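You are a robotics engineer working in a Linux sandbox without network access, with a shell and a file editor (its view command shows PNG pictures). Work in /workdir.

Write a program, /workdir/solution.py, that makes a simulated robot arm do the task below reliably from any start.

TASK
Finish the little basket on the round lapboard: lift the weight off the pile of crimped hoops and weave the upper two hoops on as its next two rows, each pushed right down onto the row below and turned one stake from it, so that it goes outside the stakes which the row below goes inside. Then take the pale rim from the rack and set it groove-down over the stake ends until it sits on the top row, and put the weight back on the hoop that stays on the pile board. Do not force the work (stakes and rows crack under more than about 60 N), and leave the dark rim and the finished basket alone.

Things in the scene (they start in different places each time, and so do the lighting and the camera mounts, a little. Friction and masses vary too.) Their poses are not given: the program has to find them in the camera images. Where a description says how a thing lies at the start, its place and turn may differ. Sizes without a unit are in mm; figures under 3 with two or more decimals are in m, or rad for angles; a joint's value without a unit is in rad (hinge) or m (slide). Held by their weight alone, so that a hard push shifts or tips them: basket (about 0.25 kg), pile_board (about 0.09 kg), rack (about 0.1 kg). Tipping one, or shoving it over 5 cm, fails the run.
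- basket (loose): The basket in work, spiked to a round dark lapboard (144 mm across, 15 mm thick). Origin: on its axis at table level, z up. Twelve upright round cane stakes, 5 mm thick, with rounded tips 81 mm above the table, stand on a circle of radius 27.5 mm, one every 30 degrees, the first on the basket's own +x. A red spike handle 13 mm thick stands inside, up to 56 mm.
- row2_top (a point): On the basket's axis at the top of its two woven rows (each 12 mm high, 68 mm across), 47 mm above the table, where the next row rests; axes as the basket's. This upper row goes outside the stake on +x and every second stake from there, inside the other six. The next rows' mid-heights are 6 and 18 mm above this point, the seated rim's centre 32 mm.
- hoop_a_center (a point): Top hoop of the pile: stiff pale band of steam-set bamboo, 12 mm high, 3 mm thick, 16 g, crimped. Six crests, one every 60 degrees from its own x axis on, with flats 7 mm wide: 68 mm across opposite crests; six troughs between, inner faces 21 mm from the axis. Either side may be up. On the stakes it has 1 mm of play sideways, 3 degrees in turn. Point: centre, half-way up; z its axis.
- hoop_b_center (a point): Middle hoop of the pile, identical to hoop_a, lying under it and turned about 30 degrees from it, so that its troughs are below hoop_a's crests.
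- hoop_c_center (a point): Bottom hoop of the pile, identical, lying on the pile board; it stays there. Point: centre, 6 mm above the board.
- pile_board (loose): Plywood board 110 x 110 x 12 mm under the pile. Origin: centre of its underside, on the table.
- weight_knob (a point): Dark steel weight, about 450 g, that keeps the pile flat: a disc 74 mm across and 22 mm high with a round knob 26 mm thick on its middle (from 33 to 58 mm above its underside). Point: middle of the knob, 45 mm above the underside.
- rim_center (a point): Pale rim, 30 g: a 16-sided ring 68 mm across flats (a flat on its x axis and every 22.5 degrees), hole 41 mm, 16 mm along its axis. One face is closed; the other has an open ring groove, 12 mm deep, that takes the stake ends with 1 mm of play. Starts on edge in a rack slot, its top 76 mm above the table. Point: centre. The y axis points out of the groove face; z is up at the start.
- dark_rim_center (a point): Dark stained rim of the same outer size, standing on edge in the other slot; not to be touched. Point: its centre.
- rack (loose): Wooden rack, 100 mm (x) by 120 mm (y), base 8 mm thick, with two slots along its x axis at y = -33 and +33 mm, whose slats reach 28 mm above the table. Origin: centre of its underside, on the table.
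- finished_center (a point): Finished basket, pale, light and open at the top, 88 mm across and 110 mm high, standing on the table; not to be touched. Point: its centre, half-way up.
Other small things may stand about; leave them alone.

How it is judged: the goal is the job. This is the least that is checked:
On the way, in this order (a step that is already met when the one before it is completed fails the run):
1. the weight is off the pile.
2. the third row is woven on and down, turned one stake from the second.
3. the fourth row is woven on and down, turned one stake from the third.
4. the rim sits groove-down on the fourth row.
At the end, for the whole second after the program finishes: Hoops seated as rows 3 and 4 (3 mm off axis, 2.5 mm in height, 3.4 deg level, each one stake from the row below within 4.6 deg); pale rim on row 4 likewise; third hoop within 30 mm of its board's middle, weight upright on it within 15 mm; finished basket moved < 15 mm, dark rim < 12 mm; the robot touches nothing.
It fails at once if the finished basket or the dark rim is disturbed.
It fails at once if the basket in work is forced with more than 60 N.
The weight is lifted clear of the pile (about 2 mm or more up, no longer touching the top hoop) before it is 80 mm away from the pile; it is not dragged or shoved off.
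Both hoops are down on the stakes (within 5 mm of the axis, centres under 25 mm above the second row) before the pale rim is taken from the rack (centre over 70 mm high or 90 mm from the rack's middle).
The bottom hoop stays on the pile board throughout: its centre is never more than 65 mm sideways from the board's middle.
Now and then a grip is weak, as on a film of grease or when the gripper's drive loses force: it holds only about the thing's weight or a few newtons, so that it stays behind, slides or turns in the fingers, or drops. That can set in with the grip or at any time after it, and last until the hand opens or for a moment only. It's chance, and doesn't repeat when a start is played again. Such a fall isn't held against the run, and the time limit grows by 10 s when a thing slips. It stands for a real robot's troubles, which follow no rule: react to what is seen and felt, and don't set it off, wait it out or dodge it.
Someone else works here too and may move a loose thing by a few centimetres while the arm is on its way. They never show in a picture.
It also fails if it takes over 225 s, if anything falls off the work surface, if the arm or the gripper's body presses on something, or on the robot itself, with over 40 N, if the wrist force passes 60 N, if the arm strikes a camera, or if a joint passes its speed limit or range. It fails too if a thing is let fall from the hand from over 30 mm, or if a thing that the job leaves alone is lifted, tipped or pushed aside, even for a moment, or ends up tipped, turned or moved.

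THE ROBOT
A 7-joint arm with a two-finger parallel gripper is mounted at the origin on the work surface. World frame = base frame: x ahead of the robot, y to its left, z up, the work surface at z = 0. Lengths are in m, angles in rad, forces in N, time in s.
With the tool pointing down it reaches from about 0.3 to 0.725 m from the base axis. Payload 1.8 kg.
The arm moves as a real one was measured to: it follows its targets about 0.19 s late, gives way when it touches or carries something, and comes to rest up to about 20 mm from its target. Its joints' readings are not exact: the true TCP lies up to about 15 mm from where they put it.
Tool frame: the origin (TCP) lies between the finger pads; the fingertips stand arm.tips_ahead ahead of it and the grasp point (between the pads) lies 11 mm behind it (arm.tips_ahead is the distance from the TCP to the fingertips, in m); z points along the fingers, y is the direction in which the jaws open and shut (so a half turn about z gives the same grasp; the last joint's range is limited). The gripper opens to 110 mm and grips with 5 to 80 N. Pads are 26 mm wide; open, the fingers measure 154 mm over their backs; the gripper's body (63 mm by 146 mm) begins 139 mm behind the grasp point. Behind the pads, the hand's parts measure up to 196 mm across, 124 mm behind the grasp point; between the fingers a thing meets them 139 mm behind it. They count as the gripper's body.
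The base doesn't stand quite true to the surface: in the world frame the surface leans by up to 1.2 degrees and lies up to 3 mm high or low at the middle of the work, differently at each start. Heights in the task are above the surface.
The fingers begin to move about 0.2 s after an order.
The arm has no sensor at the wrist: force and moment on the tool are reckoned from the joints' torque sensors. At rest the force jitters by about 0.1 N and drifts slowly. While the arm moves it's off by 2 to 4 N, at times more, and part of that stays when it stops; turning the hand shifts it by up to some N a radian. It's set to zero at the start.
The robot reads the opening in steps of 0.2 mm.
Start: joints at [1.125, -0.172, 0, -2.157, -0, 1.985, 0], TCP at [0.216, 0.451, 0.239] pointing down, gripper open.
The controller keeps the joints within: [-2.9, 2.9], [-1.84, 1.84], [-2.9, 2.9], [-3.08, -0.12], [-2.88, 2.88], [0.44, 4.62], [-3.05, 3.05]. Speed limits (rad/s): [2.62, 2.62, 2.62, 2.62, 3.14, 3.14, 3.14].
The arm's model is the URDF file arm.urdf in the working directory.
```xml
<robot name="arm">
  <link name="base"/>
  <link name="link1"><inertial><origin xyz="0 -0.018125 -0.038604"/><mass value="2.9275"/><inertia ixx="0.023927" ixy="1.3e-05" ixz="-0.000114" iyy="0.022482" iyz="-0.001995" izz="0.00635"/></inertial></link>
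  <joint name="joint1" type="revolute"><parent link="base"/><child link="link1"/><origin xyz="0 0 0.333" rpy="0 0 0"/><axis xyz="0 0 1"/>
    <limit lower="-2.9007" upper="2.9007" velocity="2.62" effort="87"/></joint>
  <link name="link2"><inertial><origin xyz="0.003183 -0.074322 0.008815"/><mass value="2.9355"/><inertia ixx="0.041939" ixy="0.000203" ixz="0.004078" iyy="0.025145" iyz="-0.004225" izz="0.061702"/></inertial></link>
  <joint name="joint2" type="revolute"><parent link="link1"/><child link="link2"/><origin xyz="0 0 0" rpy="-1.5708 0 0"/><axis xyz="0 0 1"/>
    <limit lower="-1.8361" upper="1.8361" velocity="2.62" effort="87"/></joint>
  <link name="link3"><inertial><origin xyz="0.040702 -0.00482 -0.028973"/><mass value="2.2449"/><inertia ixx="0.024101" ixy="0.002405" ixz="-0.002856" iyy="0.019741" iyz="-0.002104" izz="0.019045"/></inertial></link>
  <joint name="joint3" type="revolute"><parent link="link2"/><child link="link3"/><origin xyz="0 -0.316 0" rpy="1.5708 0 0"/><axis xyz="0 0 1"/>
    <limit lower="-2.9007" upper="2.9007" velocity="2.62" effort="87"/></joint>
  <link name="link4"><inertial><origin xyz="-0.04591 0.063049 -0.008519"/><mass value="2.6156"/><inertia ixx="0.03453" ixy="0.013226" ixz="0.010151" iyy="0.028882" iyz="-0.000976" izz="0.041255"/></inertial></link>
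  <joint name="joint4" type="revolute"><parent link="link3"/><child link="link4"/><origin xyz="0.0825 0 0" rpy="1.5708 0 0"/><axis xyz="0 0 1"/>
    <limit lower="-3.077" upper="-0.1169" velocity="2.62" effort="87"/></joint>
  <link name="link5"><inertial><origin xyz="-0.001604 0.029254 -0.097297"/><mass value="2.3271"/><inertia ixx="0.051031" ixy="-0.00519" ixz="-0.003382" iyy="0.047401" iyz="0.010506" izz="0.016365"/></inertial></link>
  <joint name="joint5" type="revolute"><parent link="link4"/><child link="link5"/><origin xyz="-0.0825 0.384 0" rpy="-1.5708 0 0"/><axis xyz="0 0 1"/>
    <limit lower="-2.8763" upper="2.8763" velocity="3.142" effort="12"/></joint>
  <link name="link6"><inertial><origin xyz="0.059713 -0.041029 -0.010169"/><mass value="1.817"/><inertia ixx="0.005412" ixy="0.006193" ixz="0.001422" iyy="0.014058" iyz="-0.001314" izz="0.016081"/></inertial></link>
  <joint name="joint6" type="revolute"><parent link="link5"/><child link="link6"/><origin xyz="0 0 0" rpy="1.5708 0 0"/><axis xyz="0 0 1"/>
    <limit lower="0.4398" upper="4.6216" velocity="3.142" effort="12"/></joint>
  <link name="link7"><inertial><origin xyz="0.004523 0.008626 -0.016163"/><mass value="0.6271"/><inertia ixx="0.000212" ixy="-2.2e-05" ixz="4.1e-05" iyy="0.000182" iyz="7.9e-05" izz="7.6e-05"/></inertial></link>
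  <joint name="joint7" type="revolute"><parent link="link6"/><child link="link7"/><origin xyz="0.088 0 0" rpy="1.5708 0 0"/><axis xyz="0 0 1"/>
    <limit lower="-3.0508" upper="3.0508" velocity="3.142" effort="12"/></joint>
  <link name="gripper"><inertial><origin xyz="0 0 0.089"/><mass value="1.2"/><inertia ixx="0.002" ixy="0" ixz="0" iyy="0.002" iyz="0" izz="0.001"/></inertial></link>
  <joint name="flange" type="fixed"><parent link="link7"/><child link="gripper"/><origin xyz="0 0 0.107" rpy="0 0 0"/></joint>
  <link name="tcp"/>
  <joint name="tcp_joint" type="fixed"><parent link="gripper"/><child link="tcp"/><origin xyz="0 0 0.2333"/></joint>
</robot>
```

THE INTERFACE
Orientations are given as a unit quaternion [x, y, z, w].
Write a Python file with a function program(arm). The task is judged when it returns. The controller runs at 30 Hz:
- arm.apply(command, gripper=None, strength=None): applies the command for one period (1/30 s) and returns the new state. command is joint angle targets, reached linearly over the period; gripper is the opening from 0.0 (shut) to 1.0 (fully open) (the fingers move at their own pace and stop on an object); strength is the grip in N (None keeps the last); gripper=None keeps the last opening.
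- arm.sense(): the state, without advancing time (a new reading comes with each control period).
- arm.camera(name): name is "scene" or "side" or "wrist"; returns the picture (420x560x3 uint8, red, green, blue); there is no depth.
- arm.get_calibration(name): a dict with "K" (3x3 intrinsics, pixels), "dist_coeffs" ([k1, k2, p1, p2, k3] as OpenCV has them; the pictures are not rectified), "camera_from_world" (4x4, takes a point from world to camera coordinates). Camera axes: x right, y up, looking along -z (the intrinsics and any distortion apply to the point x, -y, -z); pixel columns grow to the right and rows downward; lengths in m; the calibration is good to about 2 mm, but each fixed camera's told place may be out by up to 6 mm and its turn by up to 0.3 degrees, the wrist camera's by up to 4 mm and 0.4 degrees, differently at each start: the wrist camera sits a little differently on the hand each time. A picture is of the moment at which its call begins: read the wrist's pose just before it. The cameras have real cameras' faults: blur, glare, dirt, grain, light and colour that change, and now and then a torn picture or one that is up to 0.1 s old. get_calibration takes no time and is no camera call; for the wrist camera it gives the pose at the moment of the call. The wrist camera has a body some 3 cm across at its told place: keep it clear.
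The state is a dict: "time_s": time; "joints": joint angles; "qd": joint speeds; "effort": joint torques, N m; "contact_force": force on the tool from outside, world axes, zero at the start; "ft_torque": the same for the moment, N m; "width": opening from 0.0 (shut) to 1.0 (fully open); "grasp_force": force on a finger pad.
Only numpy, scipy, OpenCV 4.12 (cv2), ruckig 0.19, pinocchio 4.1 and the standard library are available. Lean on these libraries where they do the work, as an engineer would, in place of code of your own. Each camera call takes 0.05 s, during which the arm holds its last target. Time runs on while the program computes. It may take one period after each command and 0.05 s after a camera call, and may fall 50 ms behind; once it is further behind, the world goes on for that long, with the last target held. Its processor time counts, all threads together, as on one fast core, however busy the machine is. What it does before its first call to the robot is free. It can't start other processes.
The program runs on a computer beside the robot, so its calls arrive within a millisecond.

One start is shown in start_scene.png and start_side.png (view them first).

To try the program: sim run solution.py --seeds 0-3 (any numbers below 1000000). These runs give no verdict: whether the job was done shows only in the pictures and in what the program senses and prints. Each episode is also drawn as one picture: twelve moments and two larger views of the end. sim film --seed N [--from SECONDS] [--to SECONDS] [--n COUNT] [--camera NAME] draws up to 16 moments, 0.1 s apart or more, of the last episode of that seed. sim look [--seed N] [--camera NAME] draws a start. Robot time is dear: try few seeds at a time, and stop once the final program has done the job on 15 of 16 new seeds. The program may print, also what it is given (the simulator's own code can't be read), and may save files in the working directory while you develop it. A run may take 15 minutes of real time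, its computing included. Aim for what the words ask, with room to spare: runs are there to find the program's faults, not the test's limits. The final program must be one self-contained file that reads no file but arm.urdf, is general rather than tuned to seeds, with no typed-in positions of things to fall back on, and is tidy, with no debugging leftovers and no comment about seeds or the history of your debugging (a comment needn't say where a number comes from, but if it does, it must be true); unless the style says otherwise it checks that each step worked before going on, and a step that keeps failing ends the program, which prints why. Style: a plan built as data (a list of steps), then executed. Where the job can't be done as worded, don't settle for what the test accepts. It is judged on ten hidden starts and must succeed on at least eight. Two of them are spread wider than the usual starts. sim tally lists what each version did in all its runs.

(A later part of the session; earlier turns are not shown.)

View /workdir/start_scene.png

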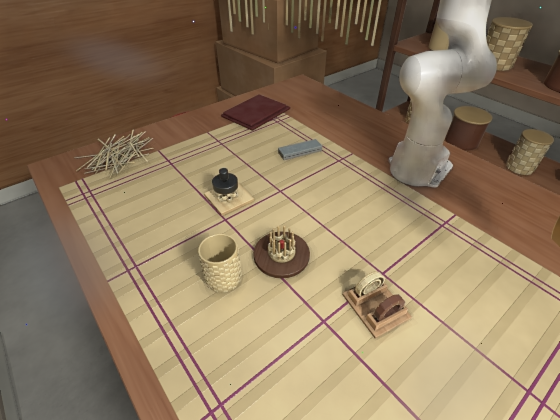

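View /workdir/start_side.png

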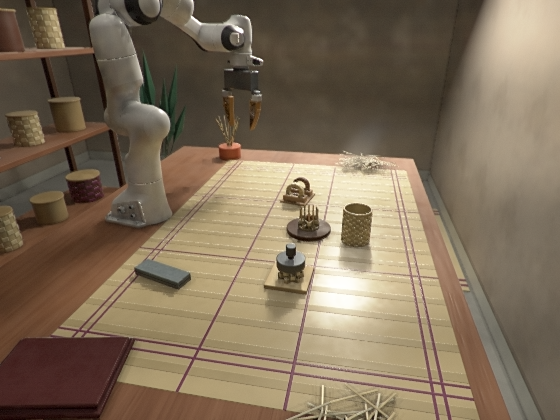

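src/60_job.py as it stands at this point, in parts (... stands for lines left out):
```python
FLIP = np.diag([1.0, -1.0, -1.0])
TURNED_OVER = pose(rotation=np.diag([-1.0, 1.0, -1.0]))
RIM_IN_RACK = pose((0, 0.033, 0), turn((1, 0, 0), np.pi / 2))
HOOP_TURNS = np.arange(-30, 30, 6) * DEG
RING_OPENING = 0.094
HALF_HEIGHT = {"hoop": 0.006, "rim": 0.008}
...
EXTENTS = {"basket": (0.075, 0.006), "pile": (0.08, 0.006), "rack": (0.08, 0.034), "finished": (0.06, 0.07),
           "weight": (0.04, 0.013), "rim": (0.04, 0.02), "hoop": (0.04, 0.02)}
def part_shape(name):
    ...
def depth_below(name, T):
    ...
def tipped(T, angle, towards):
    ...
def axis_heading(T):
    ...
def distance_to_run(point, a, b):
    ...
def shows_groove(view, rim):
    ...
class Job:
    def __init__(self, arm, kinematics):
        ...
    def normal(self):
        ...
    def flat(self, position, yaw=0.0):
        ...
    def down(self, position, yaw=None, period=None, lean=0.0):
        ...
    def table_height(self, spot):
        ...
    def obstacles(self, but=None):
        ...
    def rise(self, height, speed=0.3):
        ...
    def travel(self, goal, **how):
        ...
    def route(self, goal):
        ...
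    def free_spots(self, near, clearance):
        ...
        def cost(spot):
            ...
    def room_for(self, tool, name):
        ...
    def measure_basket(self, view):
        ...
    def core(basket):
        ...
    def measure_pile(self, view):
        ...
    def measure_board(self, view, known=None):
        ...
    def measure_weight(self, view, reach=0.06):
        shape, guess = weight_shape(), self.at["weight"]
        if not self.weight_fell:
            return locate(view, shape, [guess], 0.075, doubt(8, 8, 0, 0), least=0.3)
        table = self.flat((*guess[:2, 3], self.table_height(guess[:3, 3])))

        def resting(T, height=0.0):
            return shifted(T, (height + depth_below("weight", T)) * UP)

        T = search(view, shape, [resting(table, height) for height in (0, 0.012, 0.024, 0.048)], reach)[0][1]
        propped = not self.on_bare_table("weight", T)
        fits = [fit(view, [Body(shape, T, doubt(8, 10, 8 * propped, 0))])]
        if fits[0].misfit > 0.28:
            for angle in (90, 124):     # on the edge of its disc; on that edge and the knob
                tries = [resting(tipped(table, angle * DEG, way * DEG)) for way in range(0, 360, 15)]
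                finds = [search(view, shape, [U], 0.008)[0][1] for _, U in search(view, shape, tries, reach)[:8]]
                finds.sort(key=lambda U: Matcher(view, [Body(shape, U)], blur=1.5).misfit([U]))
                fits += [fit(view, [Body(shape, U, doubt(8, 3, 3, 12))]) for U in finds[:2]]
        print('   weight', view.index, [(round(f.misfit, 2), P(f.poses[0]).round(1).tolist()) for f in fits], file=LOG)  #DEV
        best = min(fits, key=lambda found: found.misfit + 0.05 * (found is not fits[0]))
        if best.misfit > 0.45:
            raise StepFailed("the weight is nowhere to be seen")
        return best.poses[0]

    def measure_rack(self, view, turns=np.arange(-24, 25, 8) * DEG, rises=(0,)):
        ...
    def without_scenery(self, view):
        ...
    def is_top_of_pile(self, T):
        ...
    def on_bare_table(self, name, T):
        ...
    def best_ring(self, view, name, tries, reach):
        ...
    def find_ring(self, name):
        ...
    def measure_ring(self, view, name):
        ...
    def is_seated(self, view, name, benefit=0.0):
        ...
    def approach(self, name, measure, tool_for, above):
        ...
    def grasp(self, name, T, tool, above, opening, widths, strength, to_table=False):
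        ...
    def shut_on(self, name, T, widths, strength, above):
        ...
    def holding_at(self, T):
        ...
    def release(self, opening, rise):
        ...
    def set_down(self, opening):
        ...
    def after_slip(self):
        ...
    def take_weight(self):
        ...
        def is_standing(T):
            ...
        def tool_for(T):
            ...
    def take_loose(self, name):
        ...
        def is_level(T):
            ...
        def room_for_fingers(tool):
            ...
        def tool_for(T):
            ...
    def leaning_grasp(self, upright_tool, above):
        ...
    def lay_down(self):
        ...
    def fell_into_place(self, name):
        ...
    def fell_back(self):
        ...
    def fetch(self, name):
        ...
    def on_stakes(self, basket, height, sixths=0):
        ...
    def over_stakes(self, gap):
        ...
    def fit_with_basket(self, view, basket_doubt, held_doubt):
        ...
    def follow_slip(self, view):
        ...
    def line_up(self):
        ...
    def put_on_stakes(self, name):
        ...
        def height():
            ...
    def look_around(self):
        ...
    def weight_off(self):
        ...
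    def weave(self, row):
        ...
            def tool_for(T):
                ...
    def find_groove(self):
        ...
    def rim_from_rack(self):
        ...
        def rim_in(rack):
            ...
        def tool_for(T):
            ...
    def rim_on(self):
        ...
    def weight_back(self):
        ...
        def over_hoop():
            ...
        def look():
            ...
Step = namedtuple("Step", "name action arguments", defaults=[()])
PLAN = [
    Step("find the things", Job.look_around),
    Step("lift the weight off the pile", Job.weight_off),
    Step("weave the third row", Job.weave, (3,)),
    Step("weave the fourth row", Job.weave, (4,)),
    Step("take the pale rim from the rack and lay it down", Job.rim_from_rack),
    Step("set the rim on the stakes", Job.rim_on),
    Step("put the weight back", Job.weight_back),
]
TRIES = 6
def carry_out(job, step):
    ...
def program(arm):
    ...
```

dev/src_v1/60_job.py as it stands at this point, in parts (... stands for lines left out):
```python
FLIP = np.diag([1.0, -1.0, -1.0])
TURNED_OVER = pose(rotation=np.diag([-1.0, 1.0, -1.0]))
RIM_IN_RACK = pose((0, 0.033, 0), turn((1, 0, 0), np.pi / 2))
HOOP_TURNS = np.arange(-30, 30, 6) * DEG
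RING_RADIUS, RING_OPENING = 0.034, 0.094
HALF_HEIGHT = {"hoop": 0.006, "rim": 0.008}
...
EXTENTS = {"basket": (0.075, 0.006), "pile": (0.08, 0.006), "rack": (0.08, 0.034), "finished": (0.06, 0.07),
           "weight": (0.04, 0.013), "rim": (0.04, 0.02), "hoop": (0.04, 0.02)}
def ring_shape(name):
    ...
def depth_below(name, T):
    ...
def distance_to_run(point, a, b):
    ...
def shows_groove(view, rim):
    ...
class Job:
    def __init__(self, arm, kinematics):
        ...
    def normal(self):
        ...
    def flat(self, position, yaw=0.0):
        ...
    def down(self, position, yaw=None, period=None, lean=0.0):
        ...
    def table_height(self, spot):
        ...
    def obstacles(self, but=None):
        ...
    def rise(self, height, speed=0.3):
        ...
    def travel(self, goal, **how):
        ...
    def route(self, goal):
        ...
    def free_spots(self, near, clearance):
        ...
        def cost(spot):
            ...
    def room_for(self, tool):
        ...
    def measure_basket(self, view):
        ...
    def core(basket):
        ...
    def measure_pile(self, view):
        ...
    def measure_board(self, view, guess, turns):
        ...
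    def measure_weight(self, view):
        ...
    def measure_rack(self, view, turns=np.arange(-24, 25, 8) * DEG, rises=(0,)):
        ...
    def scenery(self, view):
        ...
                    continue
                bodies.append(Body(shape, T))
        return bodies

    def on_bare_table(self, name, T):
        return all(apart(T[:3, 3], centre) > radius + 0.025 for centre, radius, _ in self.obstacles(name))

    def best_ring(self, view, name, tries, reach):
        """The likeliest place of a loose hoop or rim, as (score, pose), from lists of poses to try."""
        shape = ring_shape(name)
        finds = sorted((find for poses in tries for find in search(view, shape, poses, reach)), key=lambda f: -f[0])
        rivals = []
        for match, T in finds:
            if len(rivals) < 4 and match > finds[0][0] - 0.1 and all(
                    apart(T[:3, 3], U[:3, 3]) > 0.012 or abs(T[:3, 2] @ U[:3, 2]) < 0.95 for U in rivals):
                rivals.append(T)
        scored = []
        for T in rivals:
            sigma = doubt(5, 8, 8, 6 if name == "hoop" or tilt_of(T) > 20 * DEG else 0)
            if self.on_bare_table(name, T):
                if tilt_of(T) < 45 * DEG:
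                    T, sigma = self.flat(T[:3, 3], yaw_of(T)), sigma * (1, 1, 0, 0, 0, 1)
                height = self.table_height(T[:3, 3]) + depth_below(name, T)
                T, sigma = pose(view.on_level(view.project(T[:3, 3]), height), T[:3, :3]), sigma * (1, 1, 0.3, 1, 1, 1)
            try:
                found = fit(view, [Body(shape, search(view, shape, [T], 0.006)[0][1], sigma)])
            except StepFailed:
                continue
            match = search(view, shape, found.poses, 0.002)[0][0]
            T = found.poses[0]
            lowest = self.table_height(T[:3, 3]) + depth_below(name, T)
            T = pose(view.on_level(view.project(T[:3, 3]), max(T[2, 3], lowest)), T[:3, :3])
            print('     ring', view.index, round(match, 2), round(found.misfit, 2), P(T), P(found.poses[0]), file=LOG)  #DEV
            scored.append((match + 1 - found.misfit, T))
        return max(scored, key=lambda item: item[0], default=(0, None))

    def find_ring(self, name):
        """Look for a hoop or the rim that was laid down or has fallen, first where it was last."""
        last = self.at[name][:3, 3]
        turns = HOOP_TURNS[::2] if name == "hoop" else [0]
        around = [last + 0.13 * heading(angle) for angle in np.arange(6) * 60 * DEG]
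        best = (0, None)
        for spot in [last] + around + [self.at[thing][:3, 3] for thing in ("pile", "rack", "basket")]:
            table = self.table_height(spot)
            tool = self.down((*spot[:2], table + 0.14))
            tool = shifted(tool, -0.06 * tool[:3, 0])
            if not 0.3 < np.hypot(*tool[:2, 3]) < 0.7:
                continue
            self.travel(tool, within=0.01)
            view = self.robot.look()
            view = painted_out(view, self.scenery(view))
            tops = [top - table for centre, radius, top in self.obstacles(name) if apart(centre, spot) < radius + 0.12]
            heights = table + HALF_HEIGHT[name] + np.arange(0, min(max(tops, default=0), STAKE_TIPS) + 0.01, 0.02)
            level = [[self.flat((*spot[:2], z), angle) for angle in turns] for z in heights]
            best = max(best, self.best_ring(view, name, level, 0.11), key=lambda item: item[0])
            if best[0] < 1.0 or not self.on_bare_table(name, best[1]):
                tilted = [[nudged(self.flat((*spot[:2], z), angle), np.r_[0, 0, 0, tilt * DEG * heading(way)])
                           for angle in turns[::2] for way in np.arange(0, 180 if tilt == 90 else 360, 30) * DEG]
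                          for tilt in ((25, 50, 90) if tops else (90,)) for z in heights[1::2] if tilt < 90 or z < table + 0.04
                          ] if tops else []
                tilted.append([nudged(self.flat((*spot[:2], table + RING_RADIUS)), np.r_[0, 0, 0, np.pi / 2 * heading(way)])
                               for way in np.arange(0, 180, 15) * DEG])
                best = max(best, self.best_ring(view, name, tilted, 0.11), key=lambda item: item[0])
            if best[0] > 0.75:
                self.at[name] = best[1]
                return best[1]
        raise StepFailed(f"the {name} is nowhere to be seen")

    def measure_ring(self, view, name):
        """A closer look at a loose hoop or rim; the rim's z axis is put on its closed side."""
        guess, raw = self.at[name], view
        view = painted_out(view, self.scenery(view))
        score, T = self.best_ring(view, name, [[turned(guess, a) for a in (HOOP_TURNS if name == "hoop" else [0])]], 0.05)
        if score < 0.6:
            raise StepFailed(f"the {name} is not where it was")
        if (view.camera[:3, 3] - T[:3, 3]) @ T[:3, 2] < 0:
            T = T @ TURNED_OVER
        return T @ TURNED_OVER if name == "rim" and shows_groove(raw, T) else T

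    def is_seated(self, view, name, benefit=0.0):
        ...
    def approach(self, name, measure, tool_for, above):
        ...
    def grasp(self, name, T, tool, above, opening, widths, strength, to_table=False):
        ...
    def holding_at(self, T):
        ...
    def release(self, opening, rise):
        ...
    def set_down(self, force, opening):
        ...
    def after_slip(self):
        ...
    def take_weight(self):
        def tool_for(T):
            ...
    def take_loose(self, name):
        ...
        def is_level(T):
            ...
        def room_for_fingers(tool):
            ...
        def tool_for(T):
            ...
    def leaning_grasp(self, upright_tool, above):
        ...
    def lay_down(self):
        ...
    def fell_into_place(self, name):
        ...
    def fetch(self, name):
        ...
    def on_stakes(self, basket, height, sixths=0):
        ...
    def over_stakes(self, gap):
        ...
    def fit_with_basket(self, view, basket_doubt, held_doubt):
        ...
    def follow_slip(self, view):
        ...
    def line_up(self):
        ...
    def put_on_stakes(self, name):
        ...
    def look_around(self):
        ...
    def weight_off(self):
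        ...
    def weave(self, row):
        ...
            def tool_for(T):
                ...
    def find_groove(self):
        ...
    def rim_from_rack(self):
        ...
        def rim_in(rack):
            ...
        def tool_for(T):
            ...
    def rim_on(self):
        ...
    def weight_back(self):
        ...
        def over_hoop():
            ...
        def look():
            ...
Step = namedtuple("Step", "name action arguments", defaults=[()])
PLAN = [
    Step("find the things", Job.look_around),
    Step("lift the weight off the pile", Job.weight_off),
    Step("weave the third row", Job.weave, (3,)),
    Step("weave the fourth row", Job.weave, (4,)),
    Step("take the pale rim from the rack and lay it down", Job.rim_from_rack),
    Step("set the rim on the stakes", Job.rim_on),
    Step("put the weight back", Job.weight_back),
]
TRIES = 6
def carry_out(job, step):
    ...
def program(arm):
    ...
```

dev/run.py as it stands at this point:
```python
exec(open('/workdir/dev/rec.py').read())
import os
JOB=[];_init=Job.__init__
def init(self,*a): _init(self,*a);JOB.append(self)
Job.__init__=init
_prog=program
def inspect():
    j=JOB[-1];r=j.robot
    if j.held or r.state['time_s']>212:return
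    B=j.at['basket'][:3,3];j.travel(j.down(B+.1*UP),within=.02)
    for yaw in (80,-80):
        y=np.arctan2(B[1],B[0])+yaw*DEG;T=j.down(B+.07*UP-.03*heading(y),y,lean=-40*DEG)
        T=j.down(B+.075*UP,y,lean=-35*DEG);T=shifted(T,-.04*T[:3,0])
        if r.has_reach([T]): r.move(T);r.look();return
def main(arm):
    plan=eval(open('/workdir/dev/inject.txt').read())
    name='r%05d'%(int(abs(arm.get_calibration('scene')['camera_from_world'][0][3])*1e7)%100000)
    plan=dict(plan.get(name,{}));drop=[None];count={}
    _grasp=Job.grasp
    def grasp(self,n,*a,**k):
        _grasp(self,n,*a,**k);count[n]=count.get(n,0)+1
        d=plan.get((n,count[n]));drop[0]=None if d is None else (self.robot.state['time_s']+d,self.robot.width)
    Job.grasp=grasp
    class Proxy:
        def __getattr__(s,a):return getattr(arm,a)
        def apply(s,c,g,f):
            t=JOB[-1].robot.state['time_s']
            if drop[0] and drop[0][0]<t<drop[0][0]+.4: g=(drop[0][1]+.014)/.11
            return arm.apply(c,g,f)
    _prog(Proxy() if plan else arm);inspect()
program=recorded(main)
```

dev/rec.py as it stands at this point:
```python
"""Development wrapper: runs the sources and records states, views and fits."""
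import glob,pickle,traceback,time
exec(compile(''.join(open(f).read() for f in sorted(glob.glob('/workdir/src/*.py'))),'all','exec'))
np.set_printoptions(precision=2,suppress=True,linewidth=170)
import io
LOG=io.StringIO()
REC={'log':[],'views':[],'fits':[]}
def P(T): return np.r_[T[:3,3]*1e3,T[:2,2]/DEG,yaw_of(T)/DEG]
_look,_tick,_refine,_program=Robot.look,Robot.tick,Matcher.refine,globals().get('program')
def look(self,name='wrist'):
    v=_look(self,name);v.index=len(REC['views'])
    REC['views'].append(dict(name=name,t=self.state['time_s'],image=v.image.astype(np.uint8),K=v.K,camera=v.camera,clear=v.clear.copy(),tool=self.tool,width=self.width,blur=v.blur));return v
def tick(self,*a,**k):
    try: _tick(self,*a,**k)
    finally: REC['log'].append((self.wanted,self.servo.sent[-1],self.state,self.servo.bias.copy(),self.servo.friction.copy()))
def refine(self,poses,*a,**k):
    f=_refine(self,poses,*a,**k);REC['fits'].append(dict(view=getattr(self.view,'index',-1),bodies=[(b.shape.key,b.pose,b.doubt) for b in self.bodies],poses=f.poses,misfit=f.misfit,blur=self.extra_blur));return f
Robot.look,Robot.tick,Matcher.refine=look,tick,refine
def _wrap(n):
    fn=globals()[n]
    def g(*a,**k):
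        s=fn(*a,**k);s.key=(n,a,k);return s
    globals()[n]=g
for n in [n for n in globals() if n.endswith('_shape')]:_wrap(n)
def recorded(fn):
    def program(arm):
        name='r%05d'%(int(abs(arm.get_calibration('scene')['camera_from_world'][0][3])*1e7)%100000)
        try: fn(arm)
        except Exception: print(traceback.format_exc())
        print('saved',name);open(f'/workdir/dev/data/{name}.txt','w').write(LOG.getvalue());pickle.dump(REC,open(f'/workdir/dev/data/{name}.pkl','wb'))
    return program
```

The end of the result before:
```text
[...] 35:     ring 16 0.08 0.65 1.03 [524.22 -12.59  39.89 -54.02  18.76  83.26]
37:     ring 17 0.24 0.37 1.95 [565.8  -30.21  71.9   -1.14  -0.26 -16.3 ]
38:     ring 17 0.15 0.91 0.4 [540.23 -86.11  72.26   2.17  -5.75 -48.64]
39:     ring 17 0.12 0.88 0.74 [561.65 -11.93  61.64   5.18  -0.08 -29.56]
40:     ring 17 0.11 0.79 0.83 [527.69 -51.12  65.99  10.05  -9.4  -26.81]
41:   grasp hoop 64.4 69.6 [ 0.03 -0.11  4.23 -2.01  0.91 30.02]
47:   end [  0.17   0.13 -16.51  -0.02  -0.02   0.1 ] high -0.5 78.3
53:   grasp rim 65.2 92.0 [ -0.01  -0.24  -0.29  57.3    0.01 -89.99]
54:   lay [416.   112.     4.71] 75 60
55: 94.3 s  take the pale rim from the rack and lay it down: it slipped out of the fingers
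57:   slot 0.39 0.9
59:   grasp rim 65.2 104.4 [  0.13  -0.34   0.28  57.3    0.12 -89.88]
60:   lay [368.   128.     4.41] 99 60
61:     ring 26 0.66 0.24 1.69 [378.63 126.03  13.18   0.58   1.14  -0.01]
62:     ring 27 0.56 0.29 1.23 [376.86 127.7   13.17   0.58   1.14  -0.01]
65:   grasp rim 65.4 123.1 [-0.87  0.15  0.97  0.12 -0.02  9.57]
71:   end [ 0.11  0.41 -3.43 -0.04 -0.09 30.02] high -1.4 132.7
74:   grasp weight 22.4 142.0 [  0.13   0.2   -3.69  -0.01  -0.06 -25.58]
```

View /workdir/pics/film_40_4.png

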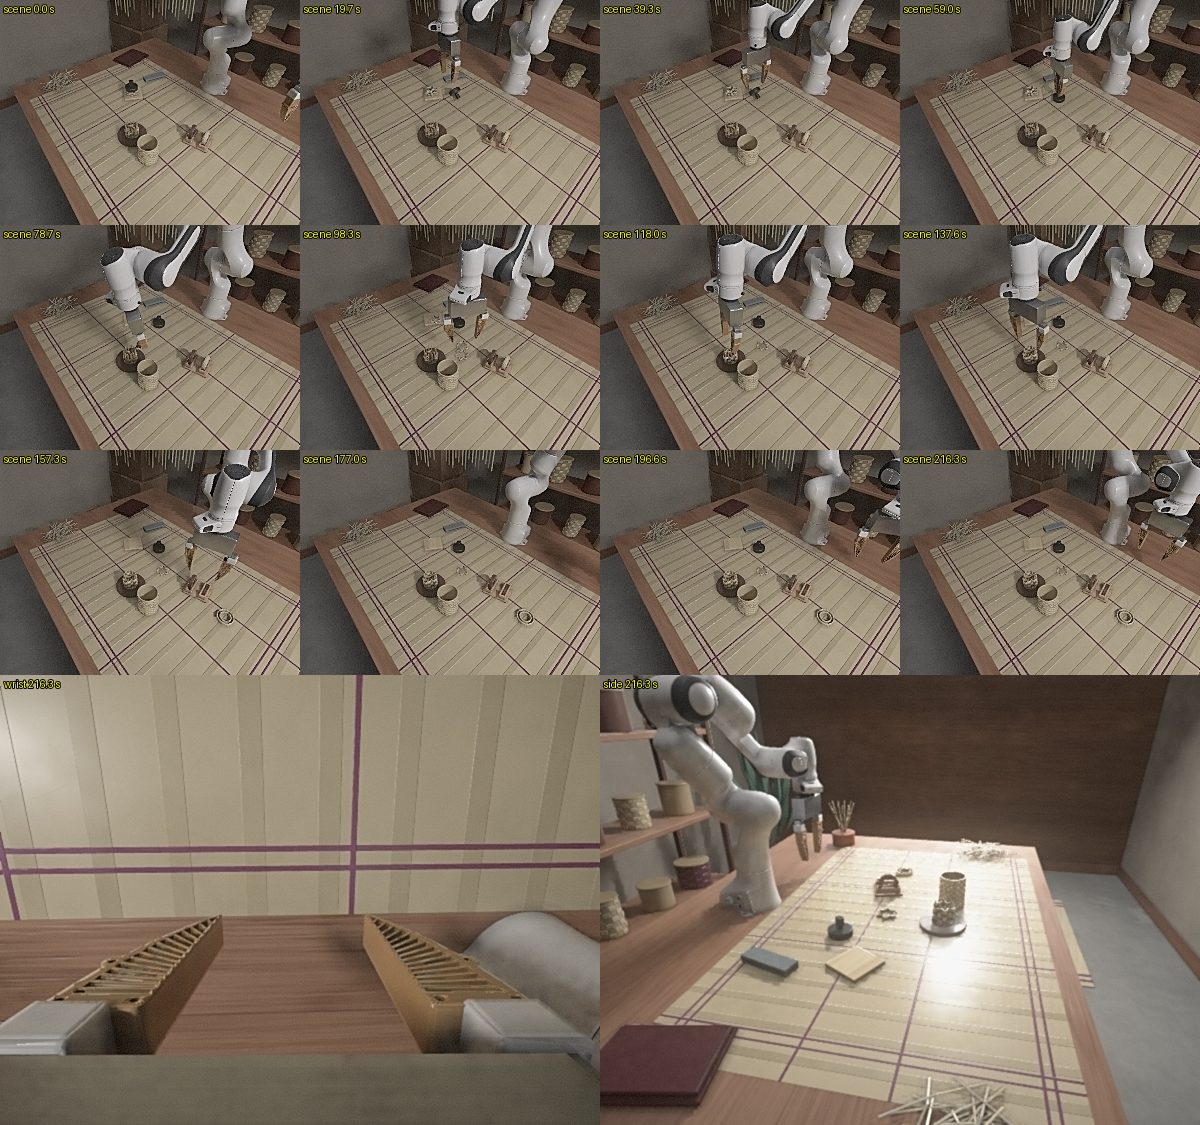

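```bash
cd /workdir; python - <<'E'
p='src/60_job.py';s=open(p).read()
def rep(a,b,n=1):
    global s
    assert s.count(a)==n,(a,s.count(a));s=s.replace(a,b)
def between(a,b,new):
    global s
    i=s.index(a);j=s.index(b,i);s=s[:i]+new+s[j:]
rep("if fits[0].misfit > 0.28:","if fits[0].misfit > 0.2 or tilt_of(guess) > 45 * DEG:")
between('    def best_ring','    def find_ring','''    def best_ring(self, view, name, tries, reach):
        """The likeliest place of a loose hoop or rim, as (score, pose), from lists of poses to try."""
        shape = hoop_shape() if name == "hoop" else rim_shape()
        if name == "rim":
            tries = tries + [[T @ TURNED_OVER for T in poses] for poses in tries]
        finds = sorted((find for poses in tries for find in search(view, shape, poses, reach)), key=lambda f: -f[0])
        rivals = []
        for match, T in finds:
            if len(rivals) < 4 and match > finds[0][0] - 0.1 and all(
                    apart(T[:3, 3], U[:3, 3]) > 0.012 or T[:3, 2] @ U[:3, 2] < 0.95 for U in rivals):
                rivals.append(T)
        scored = [(0, None)]
        for T in rivals:
            with suppress(StepFailed):
                T = self.settle(view, name, shape, T)
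                if self.is_top_of_pile(T) or not 0.28 < np.hypot(*T[:2, 3]) < 0.75 or T[0, 3] < 0.17:
                    continue
                matcher, match = Matcher(view, [Body(shape, T)], 12), search(view, shape, [T], 0.002)[0][0]
                faint = max(1.5 - matcher.strength([T]), 0)
                print('     ring', view.index, round(match, 2), round(matcher.misfit([T]), 2), round(faint, 2), P(T), round(T[2, 2], 1), file=LOG)  #DEV
                scored.append((match + 1 - matcher.misfit([T]) - 0.35 * faint, T))
        return max(scored, key=lambda item: item[0])

    def settle(self, view, name, shape, T):
        """Fit a loose hoop or rim, given that it rests on the table unless something is near."""
        def at_height(T, height):
            return pose(view.on_level(view.project(T[:3, 3]), height), T[:3, :3])

        def on_table(T):
            return self.table_height(T[:3, 3]) + depth_below(name, T)

        sigma = doubt(5, 8, 8, 6 if name == "hoop" or abs(T[2, 2]) < 0.94 else 0)
        if self.on_bare_table(name, T):
            sigma[2] *= 0.3
            if abs(T[2, 2]) > 0.7:
                T = nudged(T, np.r_[0, 0, 0, np.cross(T[:3, 2] * np.sign(T[2, 2]), self.normal)])
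                sigma[2:5] = 0
            T = at_height(T, on_table(T))
        T = fit(view, [Body(shape, search(view, shape, [T], 0.006)[0][1], sigma)]).poses[0]
        return at_height(T, max(T[2, 3], on_table(T)))

''')
rep('''            if not 0.3 < np.hypot(*tool[:2, 3]) < 0.7:
                continue
''','''            if abs(spot[1]) > 0.55 or not self.robot.has_reach(self.route(tool)):
                continue
''')
rep('''        if (view.camera[:3, 3] - T[:3, 3]) @ T[:3, 2] < 0:''','''        if (view.camera[:3, 3] - T[:3, 3]) @ T[:3, 2] < 0:''')
open(p,'w').write(s)
p='dev/rec.py';s=open(p).read()
rep("image=v.image.astype(np.uint8)","image=cv2.imencode('.bmp',v.image.astype(np.uint8))[1] if len(REC['views'])<55 else np.zeros(1)")
rep("cv2.imencode('.bmp',v.image.astype(np.uint8))[1] if len(REC['views'])<55 else np.zeros(1)","v.image.astype(np.uint8) if len(REC['views'])<55 else np.zeros((1,1,3),np.uint8)")
rep("clear=v.clear.copy()","clear=v.clear.copy() if len(REC['views'])<55 else None")
open(p,'w').write(s)
E
sed -i "s/^R,V=load('r78967').*/L=0/; /^j=job(dict(basket=TP(625/d; /^for i in (7,8,9,10,11)/,+1d" dev/t10.py; cat > dev/inject.txt <<'E'
{'r78967':{('rim',1):2.3},
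 'r17086':{('rim',1):2.6,('weight',1):0.3},}
E
sim run dev/run.py --seeds 4,6; grep -h "ring\|lay\|grasp\|groove\|: " dev/data/r78967.txt dev/data/r17086.txt | cut -c1-160
```

```text
seed 4: stopped at 235.01 s: out of time (235.01 s, 9.7 s of it while the program computed)
  peaks (forces smoothed over 0.04 s; joint_speed as a share of its limit): {'wrist_N': 10.72, 'joint_speed': 0.51}
  printed:
      6.6 s  done: find the things
     19.3 s  done: lift the weight off the pile
     38.5 s  done: weave the third row
     56.5 s  done: weave the fourth row
     70.8 s  take the pale rim from the rack and lay it down: it slipped out of the fingers
     75.5 s  done: take the pale rim from the rack and lay it down
    171.8 s  set the rim on the stakes: the rim will not lie the right way up
seed 6: stopped at 235.01 s: out of time (235.01 s, 14.49 s of it while the program computed)
  peaks (forces smoothed over 0.04 s; joint_speed as a share of its limit): {'wrist_N': 9.88, 'joint_speed': 0.57}
  printed:
      6.3 s  done: find the things
     14.2 s  lift the weight off the pile: it slipped out of the fingers
     29.8 s  done: lift the weight off the pile
     47.7 s  done: weave the third row
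     66.8 s  done: weave the fourth row
     81.2 s  take the pale rim from the rack and lay it down: it slipped out of the fingers
     86.1 s  done: take the pale rim from the rack and lay it down
    182.7 s  set the rim on the stakes: the rim will not lie the right way up
    211.5 s  set the rim on the stakes: it slipped out of the fingers
seed 4 drawn, picture: /workdir/pics/film_42_4.png
seed 6 drawn, picture: /workdir/pics/film_42_6.png
2 run
   grasp weight 22.4 12.9 [ -0.19   0.42  -3.77  -0.02  -0.01 -16.7 ]
 14.8 s  lift the weight off the pile: it slipped out of the fingers
 32.1 s  lift the weight off the pile: the weight does not stay in one place
   grasp weight 70.6 41.3 [-28.04   0.28  18.29 -47.84   0.51 -79.54]
   lay [ 352.   -128.      5.74] -140 -68
   grasp weight 22.4 59.1 [ -0.24   0.06  -4.14  -0.04  -0.07 -11.87]
   grasp hoop 60.5 69.1 [ -0.64   0.17   0.57   0.1   -0.06 -30.01]
 85.5 s  weave the third row: the hoop stuck 12 mm too high
   lay [480.    32.     3.66] 64 35
 98.0 s  weave the third row: it tipped between the fingers
     ring 23 0.6 0.32 2.42 [497.21  42.15  11.06  -0.91   1.83 -30.  ]
     ring 24 0.52 0.37 1.8 [495.92  43.5   11.01  -0.92   1.82 -29.72]
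   grasp hoop 64.7 105.1 [-0.78  0.13  2.81  0.09 -0.03 30.05]
   grasp hoop 64.7 125.3 [ -1.23  -0.09   5.47   0.2    0.04 -29.96]
   groove 34 0.27 -0.13 [32 27 19 11  4 -1 -1 -1  0  1  1  2  7 15 23 32 42]
   grasp rim 65.2 149.3 [  0.72   0.03   0.41  57.3    0.05 -89.95]
   lay [400.   368.     6.46] -17 60
152.4 s  take the pale rim from the rack and lay it down: it slipped out of the fingers
     ring 37 0.14 0.61 2.4 [442.2  367.08  15.68  -0.91   1.83  -0.01]
     ring 37 0.18 0.65 0.84 [382.39 258.28  55.52   1.53  -7.52   0.04]
     ring 37 0.18 0.77 0.73 [390.42 273.99  87.88   5.99  -7.49   0.69]
     ring 37 0.09 0.87 0.76 [447.92 352.9   41.58  -8.98  55.74   8.83]
     ring 37 0.21 0.72 0.79 [391.22 266.4   79.57  17.45 -24.63   7.25]
     ring 37 0.23 0.62 0.95 [384.25 243.03  30.39  13.22 -23.09  -0.08]
     ring 37 0.1 0.97 0.61 [456.51 386.83  40.91  12.54  55.78 -14.08]
     ring 38 0.16 0.63 0.7 [456.14 293.39  18.71  -1.01  -6.38  -0.26]
     ring 38 0.04 0.77 0.69 [439.37 302.91  41.64  56.9    4.64  29.43]
     ring 38 0.03 0.61 0.2 [559.45 450.37  41.69   0.07  57.27  -0.04]
     ring 38 0.07 0.45 0.47 [435.94 244.64  42.24 -26.45  50.77  26.2 ]
     ring 38 0.1 0.94 0.61 [431.33 383.21  41.22 -17.22  54.58  16.71]
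     ring 39 0.22 0.85 0.8 [449.87 343.07  15.79  -0.91   1.83  -0.01]
     ring 39 0.16 0.73 0.77 [437.57 363.9   41.23   2.99  57.21  -3.14]
     ring 39 0.08 0.88 0.69 [458.88 368.18  42.33 -26.86  50.12  24.98]
     ring 39 0.09 0.9 0.48 [425.02 451.56  40.47  57.23   1.12 150.2 ]
     ring 39 0.14 0.94 0.5 [450.19 409.45  41.29  22.03  52.82 -21.05]
     ring 40 0.17 0.69 0.69 [444.88 489.32  15.03  -0.91   1.83  -0.01]
     ring 40 0.09 0.21 1.38 [222.84 551.33  42.56  -1.99  56.8    2.13]
     ring 40 0.04 0.29 0.95 [417.53 451.29  41.27  56.77   0.2  -36.47]
     ring 40 0.1 0.65 0.62 [368.78 592.81  41.12  -4.46  55.95   7.03]
     ring 40 0.13 0.91 0.71 [435.85 407.94  40.78  24.23  51.8  -23.52]
     ring 41 0.07 0.54 1.27 [196.97 567.33  40.85  -0.47  57.21   0.73]
169.4 s  set the rim on the stakes: the rim is not where it was
     ring 42 0.24 0.74 1.13 [117.61 611.03  14.15  -0.91   1.83  -0.01]
     ring 42 0.01 0.82 0.11 [237.52 673.71  39.74  -1.5   57.21   1.61]
     ring 42 0.12 0.61 1.24 [148.98 613.17  41.45  57.29   0.41 -92.74]
     ring 43 0.11 0.91 0.25 [385.74 693.51  14.35  -0.91   1.83  -0.01]
     ring 43 0.03 0.39 1.24 [281.75 559.84  41.33  -0.69  57.28   0.65]
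     ring 43 0.19 0.83 0.15 [381.23 694.24  41.64  56.68  -0.19  -2.07]
     ring 43 -0.03 0.33 0.79 [359.67 657.93  41.47  -1.03  56.93  -0.29]
     ring 43 0.01 0.68 0.16 [258.65 459.94  40.47 -38.04  42.66  45.52]
     ring 44 0.13 0.88 0.17 [301.08 697.75  14.28  -0.91   1.83  -0.01]
     ring 44 0.08 0.67 0.25 [299.29 704.04  39.9   56.73  -3.4    4.96]
     ring 44 0.04 0.58 1.2 [221.38 573.45  41.38   1.87  57.12  -1.86]
     ring 45 0.23 0.82 1.41 [ 77.6  690.18  13.95  -0.91   1.83  -0.01]
     ring 45 0.07 0.58 1.09 [ 57.05 638.88  39.8   -1.25  56.31   1.54]
     ring 45 0.2 0.53 0.27 [167.29 705.79  40.13  57.01   0.   169.46]
     ring 45 0.19 0.78 1.14 [ 41.94 637.56  39.54   9.18  56.54  -9.01]
     ring 45 0.13 0.58 0.75 [ 88.41 639.39  40.21 -25.13  51.01  30.77]
     ring 46 0.22 0.81 0.22 [  3.11 588.13  13.89  -0.91   1.83  -0.01]
     ring 46 0.11 0.56 1.5 [ 143.25  617.11   40.52   57.      2.31 -139.64]
     ring 46 0.09 0.53 0.74 [ 68.41 623.72  39.21 -38.35  42.55  40.62]
     ring 46 0.08 0.34 0.51 [ 41.58 629.6   40.18  12.82  53.88 -17.54]
     ring 46 0.03 0.54 0.79 [ 73.43 643.91  42.37 -44.95  34.15  74.31]
     ring 47 0.21 0.79 0.92 [113.35 512.85  14.3   -0.91   1.83  -0.01]
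     ring 47 0.35 0.19 0.83 [  97.38  314.36   42.58   55.88    1.23 -169.99]
     ring 47 0.12 0.94 0.39 [186.59 535.69  39.64  -0.25  57.27   0.26]
     ring 47 0.15 0.64 0.42 [ 92.7  359.21  40.29  55.21  14.96 -57.59]
     ring 48 0.41 0.15 0.9 [ 97.11 285.08  42.16  55.67   0.8  170.33]
   groove 48 0.0 0.0 [0 0 0 0 0 0 0 0 0 0 0 0 0 0 0 0 0]
     ring 49 0.42 0.17 0.79 [ 94.82 315.27  44.45  54.91   1.01 156.14]
   groove 49 -0.0 0.0 [ 0  0  0  0  0  0  0  0  0  0  0  0  0  0  0  0 -1]
     ring 50 0.34 0.09 0.73 [ 93.77 286.57  45.24 -53.09  -0.12 -14.19]
   groove 50 -0.02 -0.02 [-5 -4 -3 -2 -2 -2 -1  0  0  1  1  1  2  2  3  3  4]
     ring 51 0.29 0.51 0.24 [ 64.67 292.81  41.07 -52.41   0.8  -10.57]
187.2 s  set the rim on the stakes: the rim is not where it was
     ring 52 0.11 0.87 0.15 [272.2  403.4   15.18  -0.91   1.83  -0.01]
     ring 52 0.16 0.46 0.85 [ 114.21  275.53   39.7    57.2     0.82 -160.27]
     ring 52 0.1 0.73 0.72 [290.02 217.8   41.55  -1.43  57.24   1.32]
     ring 53 0.21 0.71 0.99 [114.36 415.15  14.43  -0.91   1.83  -0.01]
     ring 53 0.34 0.22 0.82 [  97.65  274.     40.35   56.12    1.77 -159.03]
     ring 54 0.2 0.64 0.22 [  64.91  242.49   40.17   56.23    1.31 -150.73]
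192.5 s  set the rim on the stakes: the rim is not where it was
     ring 55 0.19 0.89 0.5 [349.31 247.6   57.11  -5.99  -6.34  -0.75]
     ring 55 0.2 0.7 0.73 [305.36 185.37  82.72  -3.96   6.88   0.06]
     ring 55 0.15 0.78 0.7 [323.46 242.73  24.6    9.53  13.63  -1.01]
     ring 55 0.17 0.43 0.77 [115.62 262.49  43.43  57.     1.93 177.16]
     ring 55 0.1 0.7 0.69 [211.02 215.75  40.59   0.91  57.16  -0.81]
     ring 55 0.15 0.89 0.56 [338.97 246.09  74.55  14.95  30.65  -9.37]
     ring 55 0.2 0.81 0.67 [346.28 251.02  74.69 -19.92 -31.1   -9.46]
     ring 56 0.22 0.73 0.99 [114.49 413.09  14.43  -0.91   1.83  -0.01]
     ring 56 0.23 0.39 0.74 [ 104.45  278.01   42.52   57.04    4.67 -176.53]
     ring 57 0.18 0.84 0.16 [ 32.49 299.13  13.96  -0.91   1.83  -0.01]
     ring 57 0.12 0.46 0.27 [  8.12 502.35  39.37  57.2   -0.52  33.26]
198.5 s  set the rim on the stakes: cannot reach [ 0.37 -0.24  0.13]
     ring 58 0.2 0.88 0.53 [349.69 247.91  56.96  -7.28  -6.63  -1.09]
     ring 58 0.23 0.57 0.96 [325.87 170.98  15.96  -0.91   1.83  -0.01]
     ring 58 0.16 0.76 0.7 [323.67 242.96  22.14   6.3   10.59  -0.34]
     ring 58 0.15 0.5 0.82 [113.83 260.94  39.55  57.11   3.83 166.51]
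     ring 58 0.1 0.76 0.63 [207.88 215.91  40.12   0.73  57.22  -0.73]
     ring 58 0.15 0.89 0.57 [337.84 246.41  76.92  14.32  30.22  -8.6 ]
     ring 58 0.2 0.8 0.7 [347.44 250.58  71.33 -19.58 -30.26  -8.48]
     ring 59 0.22 0.73 1.0 [114.41 413.71  14.43  -0.91   1.83  -0.01]
     ring 59 0.29 0.35 0.81 [100.12 273.58  42.12  56.42   3.63 170.17]
     ring 60 0.19 0.83 0.19 [-37.58 472.06  13.81  -0.91   1.83  -0.01]
     ring 60 0.22 0.47 0.26 [  9.13 499.49  39.75  57.29   0.6  -65.7 ]
204.9 s  set the rim on the stakes: cannot reach [ 0.37 -0.24  0.13]
     ring 61 0.19 0.9 0.47 [343.45 250.82  76.29  -4.34  -7.37  -0.53]
     ring 61 0.17 0.7 0.71 [297.06 192.   106.94   5.31  -2.05   0.38]
     ring 61 0.12 0.88 0.16 [270.55 402.49  15.18  -0.91   1.83  -0.01]
     ring 61 0.21 0.87 0.55 [356.39 242.75  32.38  -5.76   5.06  -0.04]
     ring 61 0.16 0.43 0.84 [115.33 261.8   40.68  57.08   2.48 166.01]
     ring 61 0.1 0.72 0.68 [210.82 216.06  40.49   0.67  57.14  -0.53]
     ring 61 0.17 0.91 0.5 [340.75 246.76  71.61  11.52  25.27  -3.56]
     ring 61 0.2 0.81 0.66 [343.95 252.05  82.21 -18.16 -32.06  -9.75]
     ring 62 0.21 0.73 0.98 [114.42 413.07  14.43  -0.91   1.83  -0.01]
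     ring 62 0.31 0.23 0.88 [  98.18  266.93   41.32   55.9     1.74 -175.4 ]
     ring 63 0.41 0.13 0.8 [ 96.41 294.34  44.83  55.54   1.18 172.26]
   groove 63 -0.0 -0.0 [-1 -1 -1  0  0  0  0  0  0  0  0  0  0  0  0  1  1]
     ring 64 0.35 0.18 0.87 [ 95.61 265.31  44.32  54.64   0.64 173.61]
   groove 64 0.0 -0.01 [1 1 0 0 0 0 0 0 0 0 0 0 0 0 0 0 0]
     ring 65 0.23 0.09 0.66 [ 92.3  293.97  46.15 -51.98  -1.42   1.45]
   groove 65 -0.03 -0.03 [-7 -6 -5 -4 -3 -2 -1 -1  0  1  1  2  3  3  4  4  5]
     ring 66 0.19 0.17 0.67 [ 91.45 267.38  42.97 -51.5   -0.13   8.25]
   groove 66 -0.03 -0.03 [-6 -5 -4 -4 -3 -2 -1 -1  0  1  1  2  3  3  4  4  5]
     ring 67 0.32 0.16 0.72 [ 95.27 294.58  46.01 -53.01  -1.21   5.03]
   groove 67 -0.01 -0.01 [-2 -1 -1 -1 -1 -1  0  0  0  0  0  0  0  0  0  0  0]
216.3 s  set the rim on the stakes: the rim does not stay in one place
   grasp weight 22.4 13.1 [ 0.05 -0.05 -3.82 -0.04 -0.01 20.99]
   grasp hoop 64.7 23.9 [ 0.41 -0.08  0.06 -0.05  0.02 30.  ]
 29.7 s  weave the third row: it slipped out of the fingers
     ring 9 0.44 0.34 [443.11 -67.66  13.01  -0.95   1.27 -19.16] [443.11 -67.66  13.01  -0.95   1.27 -19.16]
     ring 9 0.44 0.3 [443.17 -67.8   13.05  -0.67   1.44 -19.  ] [443.17 -67.8   13.05  -0.67   1.44 -19.  ]
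     ring 10 0.39 0.35 [442.39 -65.35  13.02  -0.98   1.25 -18.94] [442.39 -65.35  13.02  -0.98   1.25 -18.94]
   grasp hoop 64.7 39.4 [-0.68 -0.14  2.83  0.1  -0.06 30.08]
   grasp hoop 64.7 58.1 [  0.02   0.16   0.25   0.06  -0.07 -29.9 ]
   groove 19 0.4 0.2 [20 29 36 40 38 32 22  8 -2 -6 -1 13 28 39 46 48 46]
   grasp rim 65.2 82.0 [  0.16  -0.01  -0.05  57.3   -0.06 -90.06]
   lay [ 512.   -256.      8.33] 33 60
     ring 21 0.64 0.25 [ 513.36 -260.83   17.32   -0.98    1.25    0.01] [ 513.36 -260.83   17.32   -0.98    1.25    0.01]
     ring 22 0.58 0.35 [ 514.44 -259.16   17.3    -0.98    1.25    0.01] [ 514.44 -259.16   17.3    -0.98    1.25    0.01]
   groove 22 -0.02 0.01 [-24 -14  -6  -2   1   1   1   0   0   0  -1  -1  -2  -5  -9 -14 -18]
   grasp rim 65.6 99.8 [ -0.37   0.01   0.69   0.04   0.04 -13.37]
105.2 s  set the rim on the stakes: it slipped out of the fingers
     ring 24 0.64 0.18 [457.63 -62.75  17.18  -0.98   1.25   0.01] [457.63 -62.75  17.18  -0.98   1.25   0.01]
     ring 25 0.49 0.42 [456.24 -60.45  17.17  -0.98   1.25   0.01] [456.24 -60.45  17.17  -0.98   1.25   0.01]
   groove 25 -0.03 0.02 [-22 -13  -5   0   2   3   2   1   0  -1  -1  -2  -3  -6  -9 -14 -18]
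   grasp rim 64.6 114.9 [-0.68  0.11  1.    0.09 -0.   -3.75]
   grasp weight 19.6 132.2 [-0.29 -0.18 -3.65 -0.02 -0.01 21.51]
136.9 s  put the weight back: it slipped out of the fingers
   grasp weight 19.6 144.5 [-0.19  0.03 -3.57 -0.05 -0.07 21.27]
```

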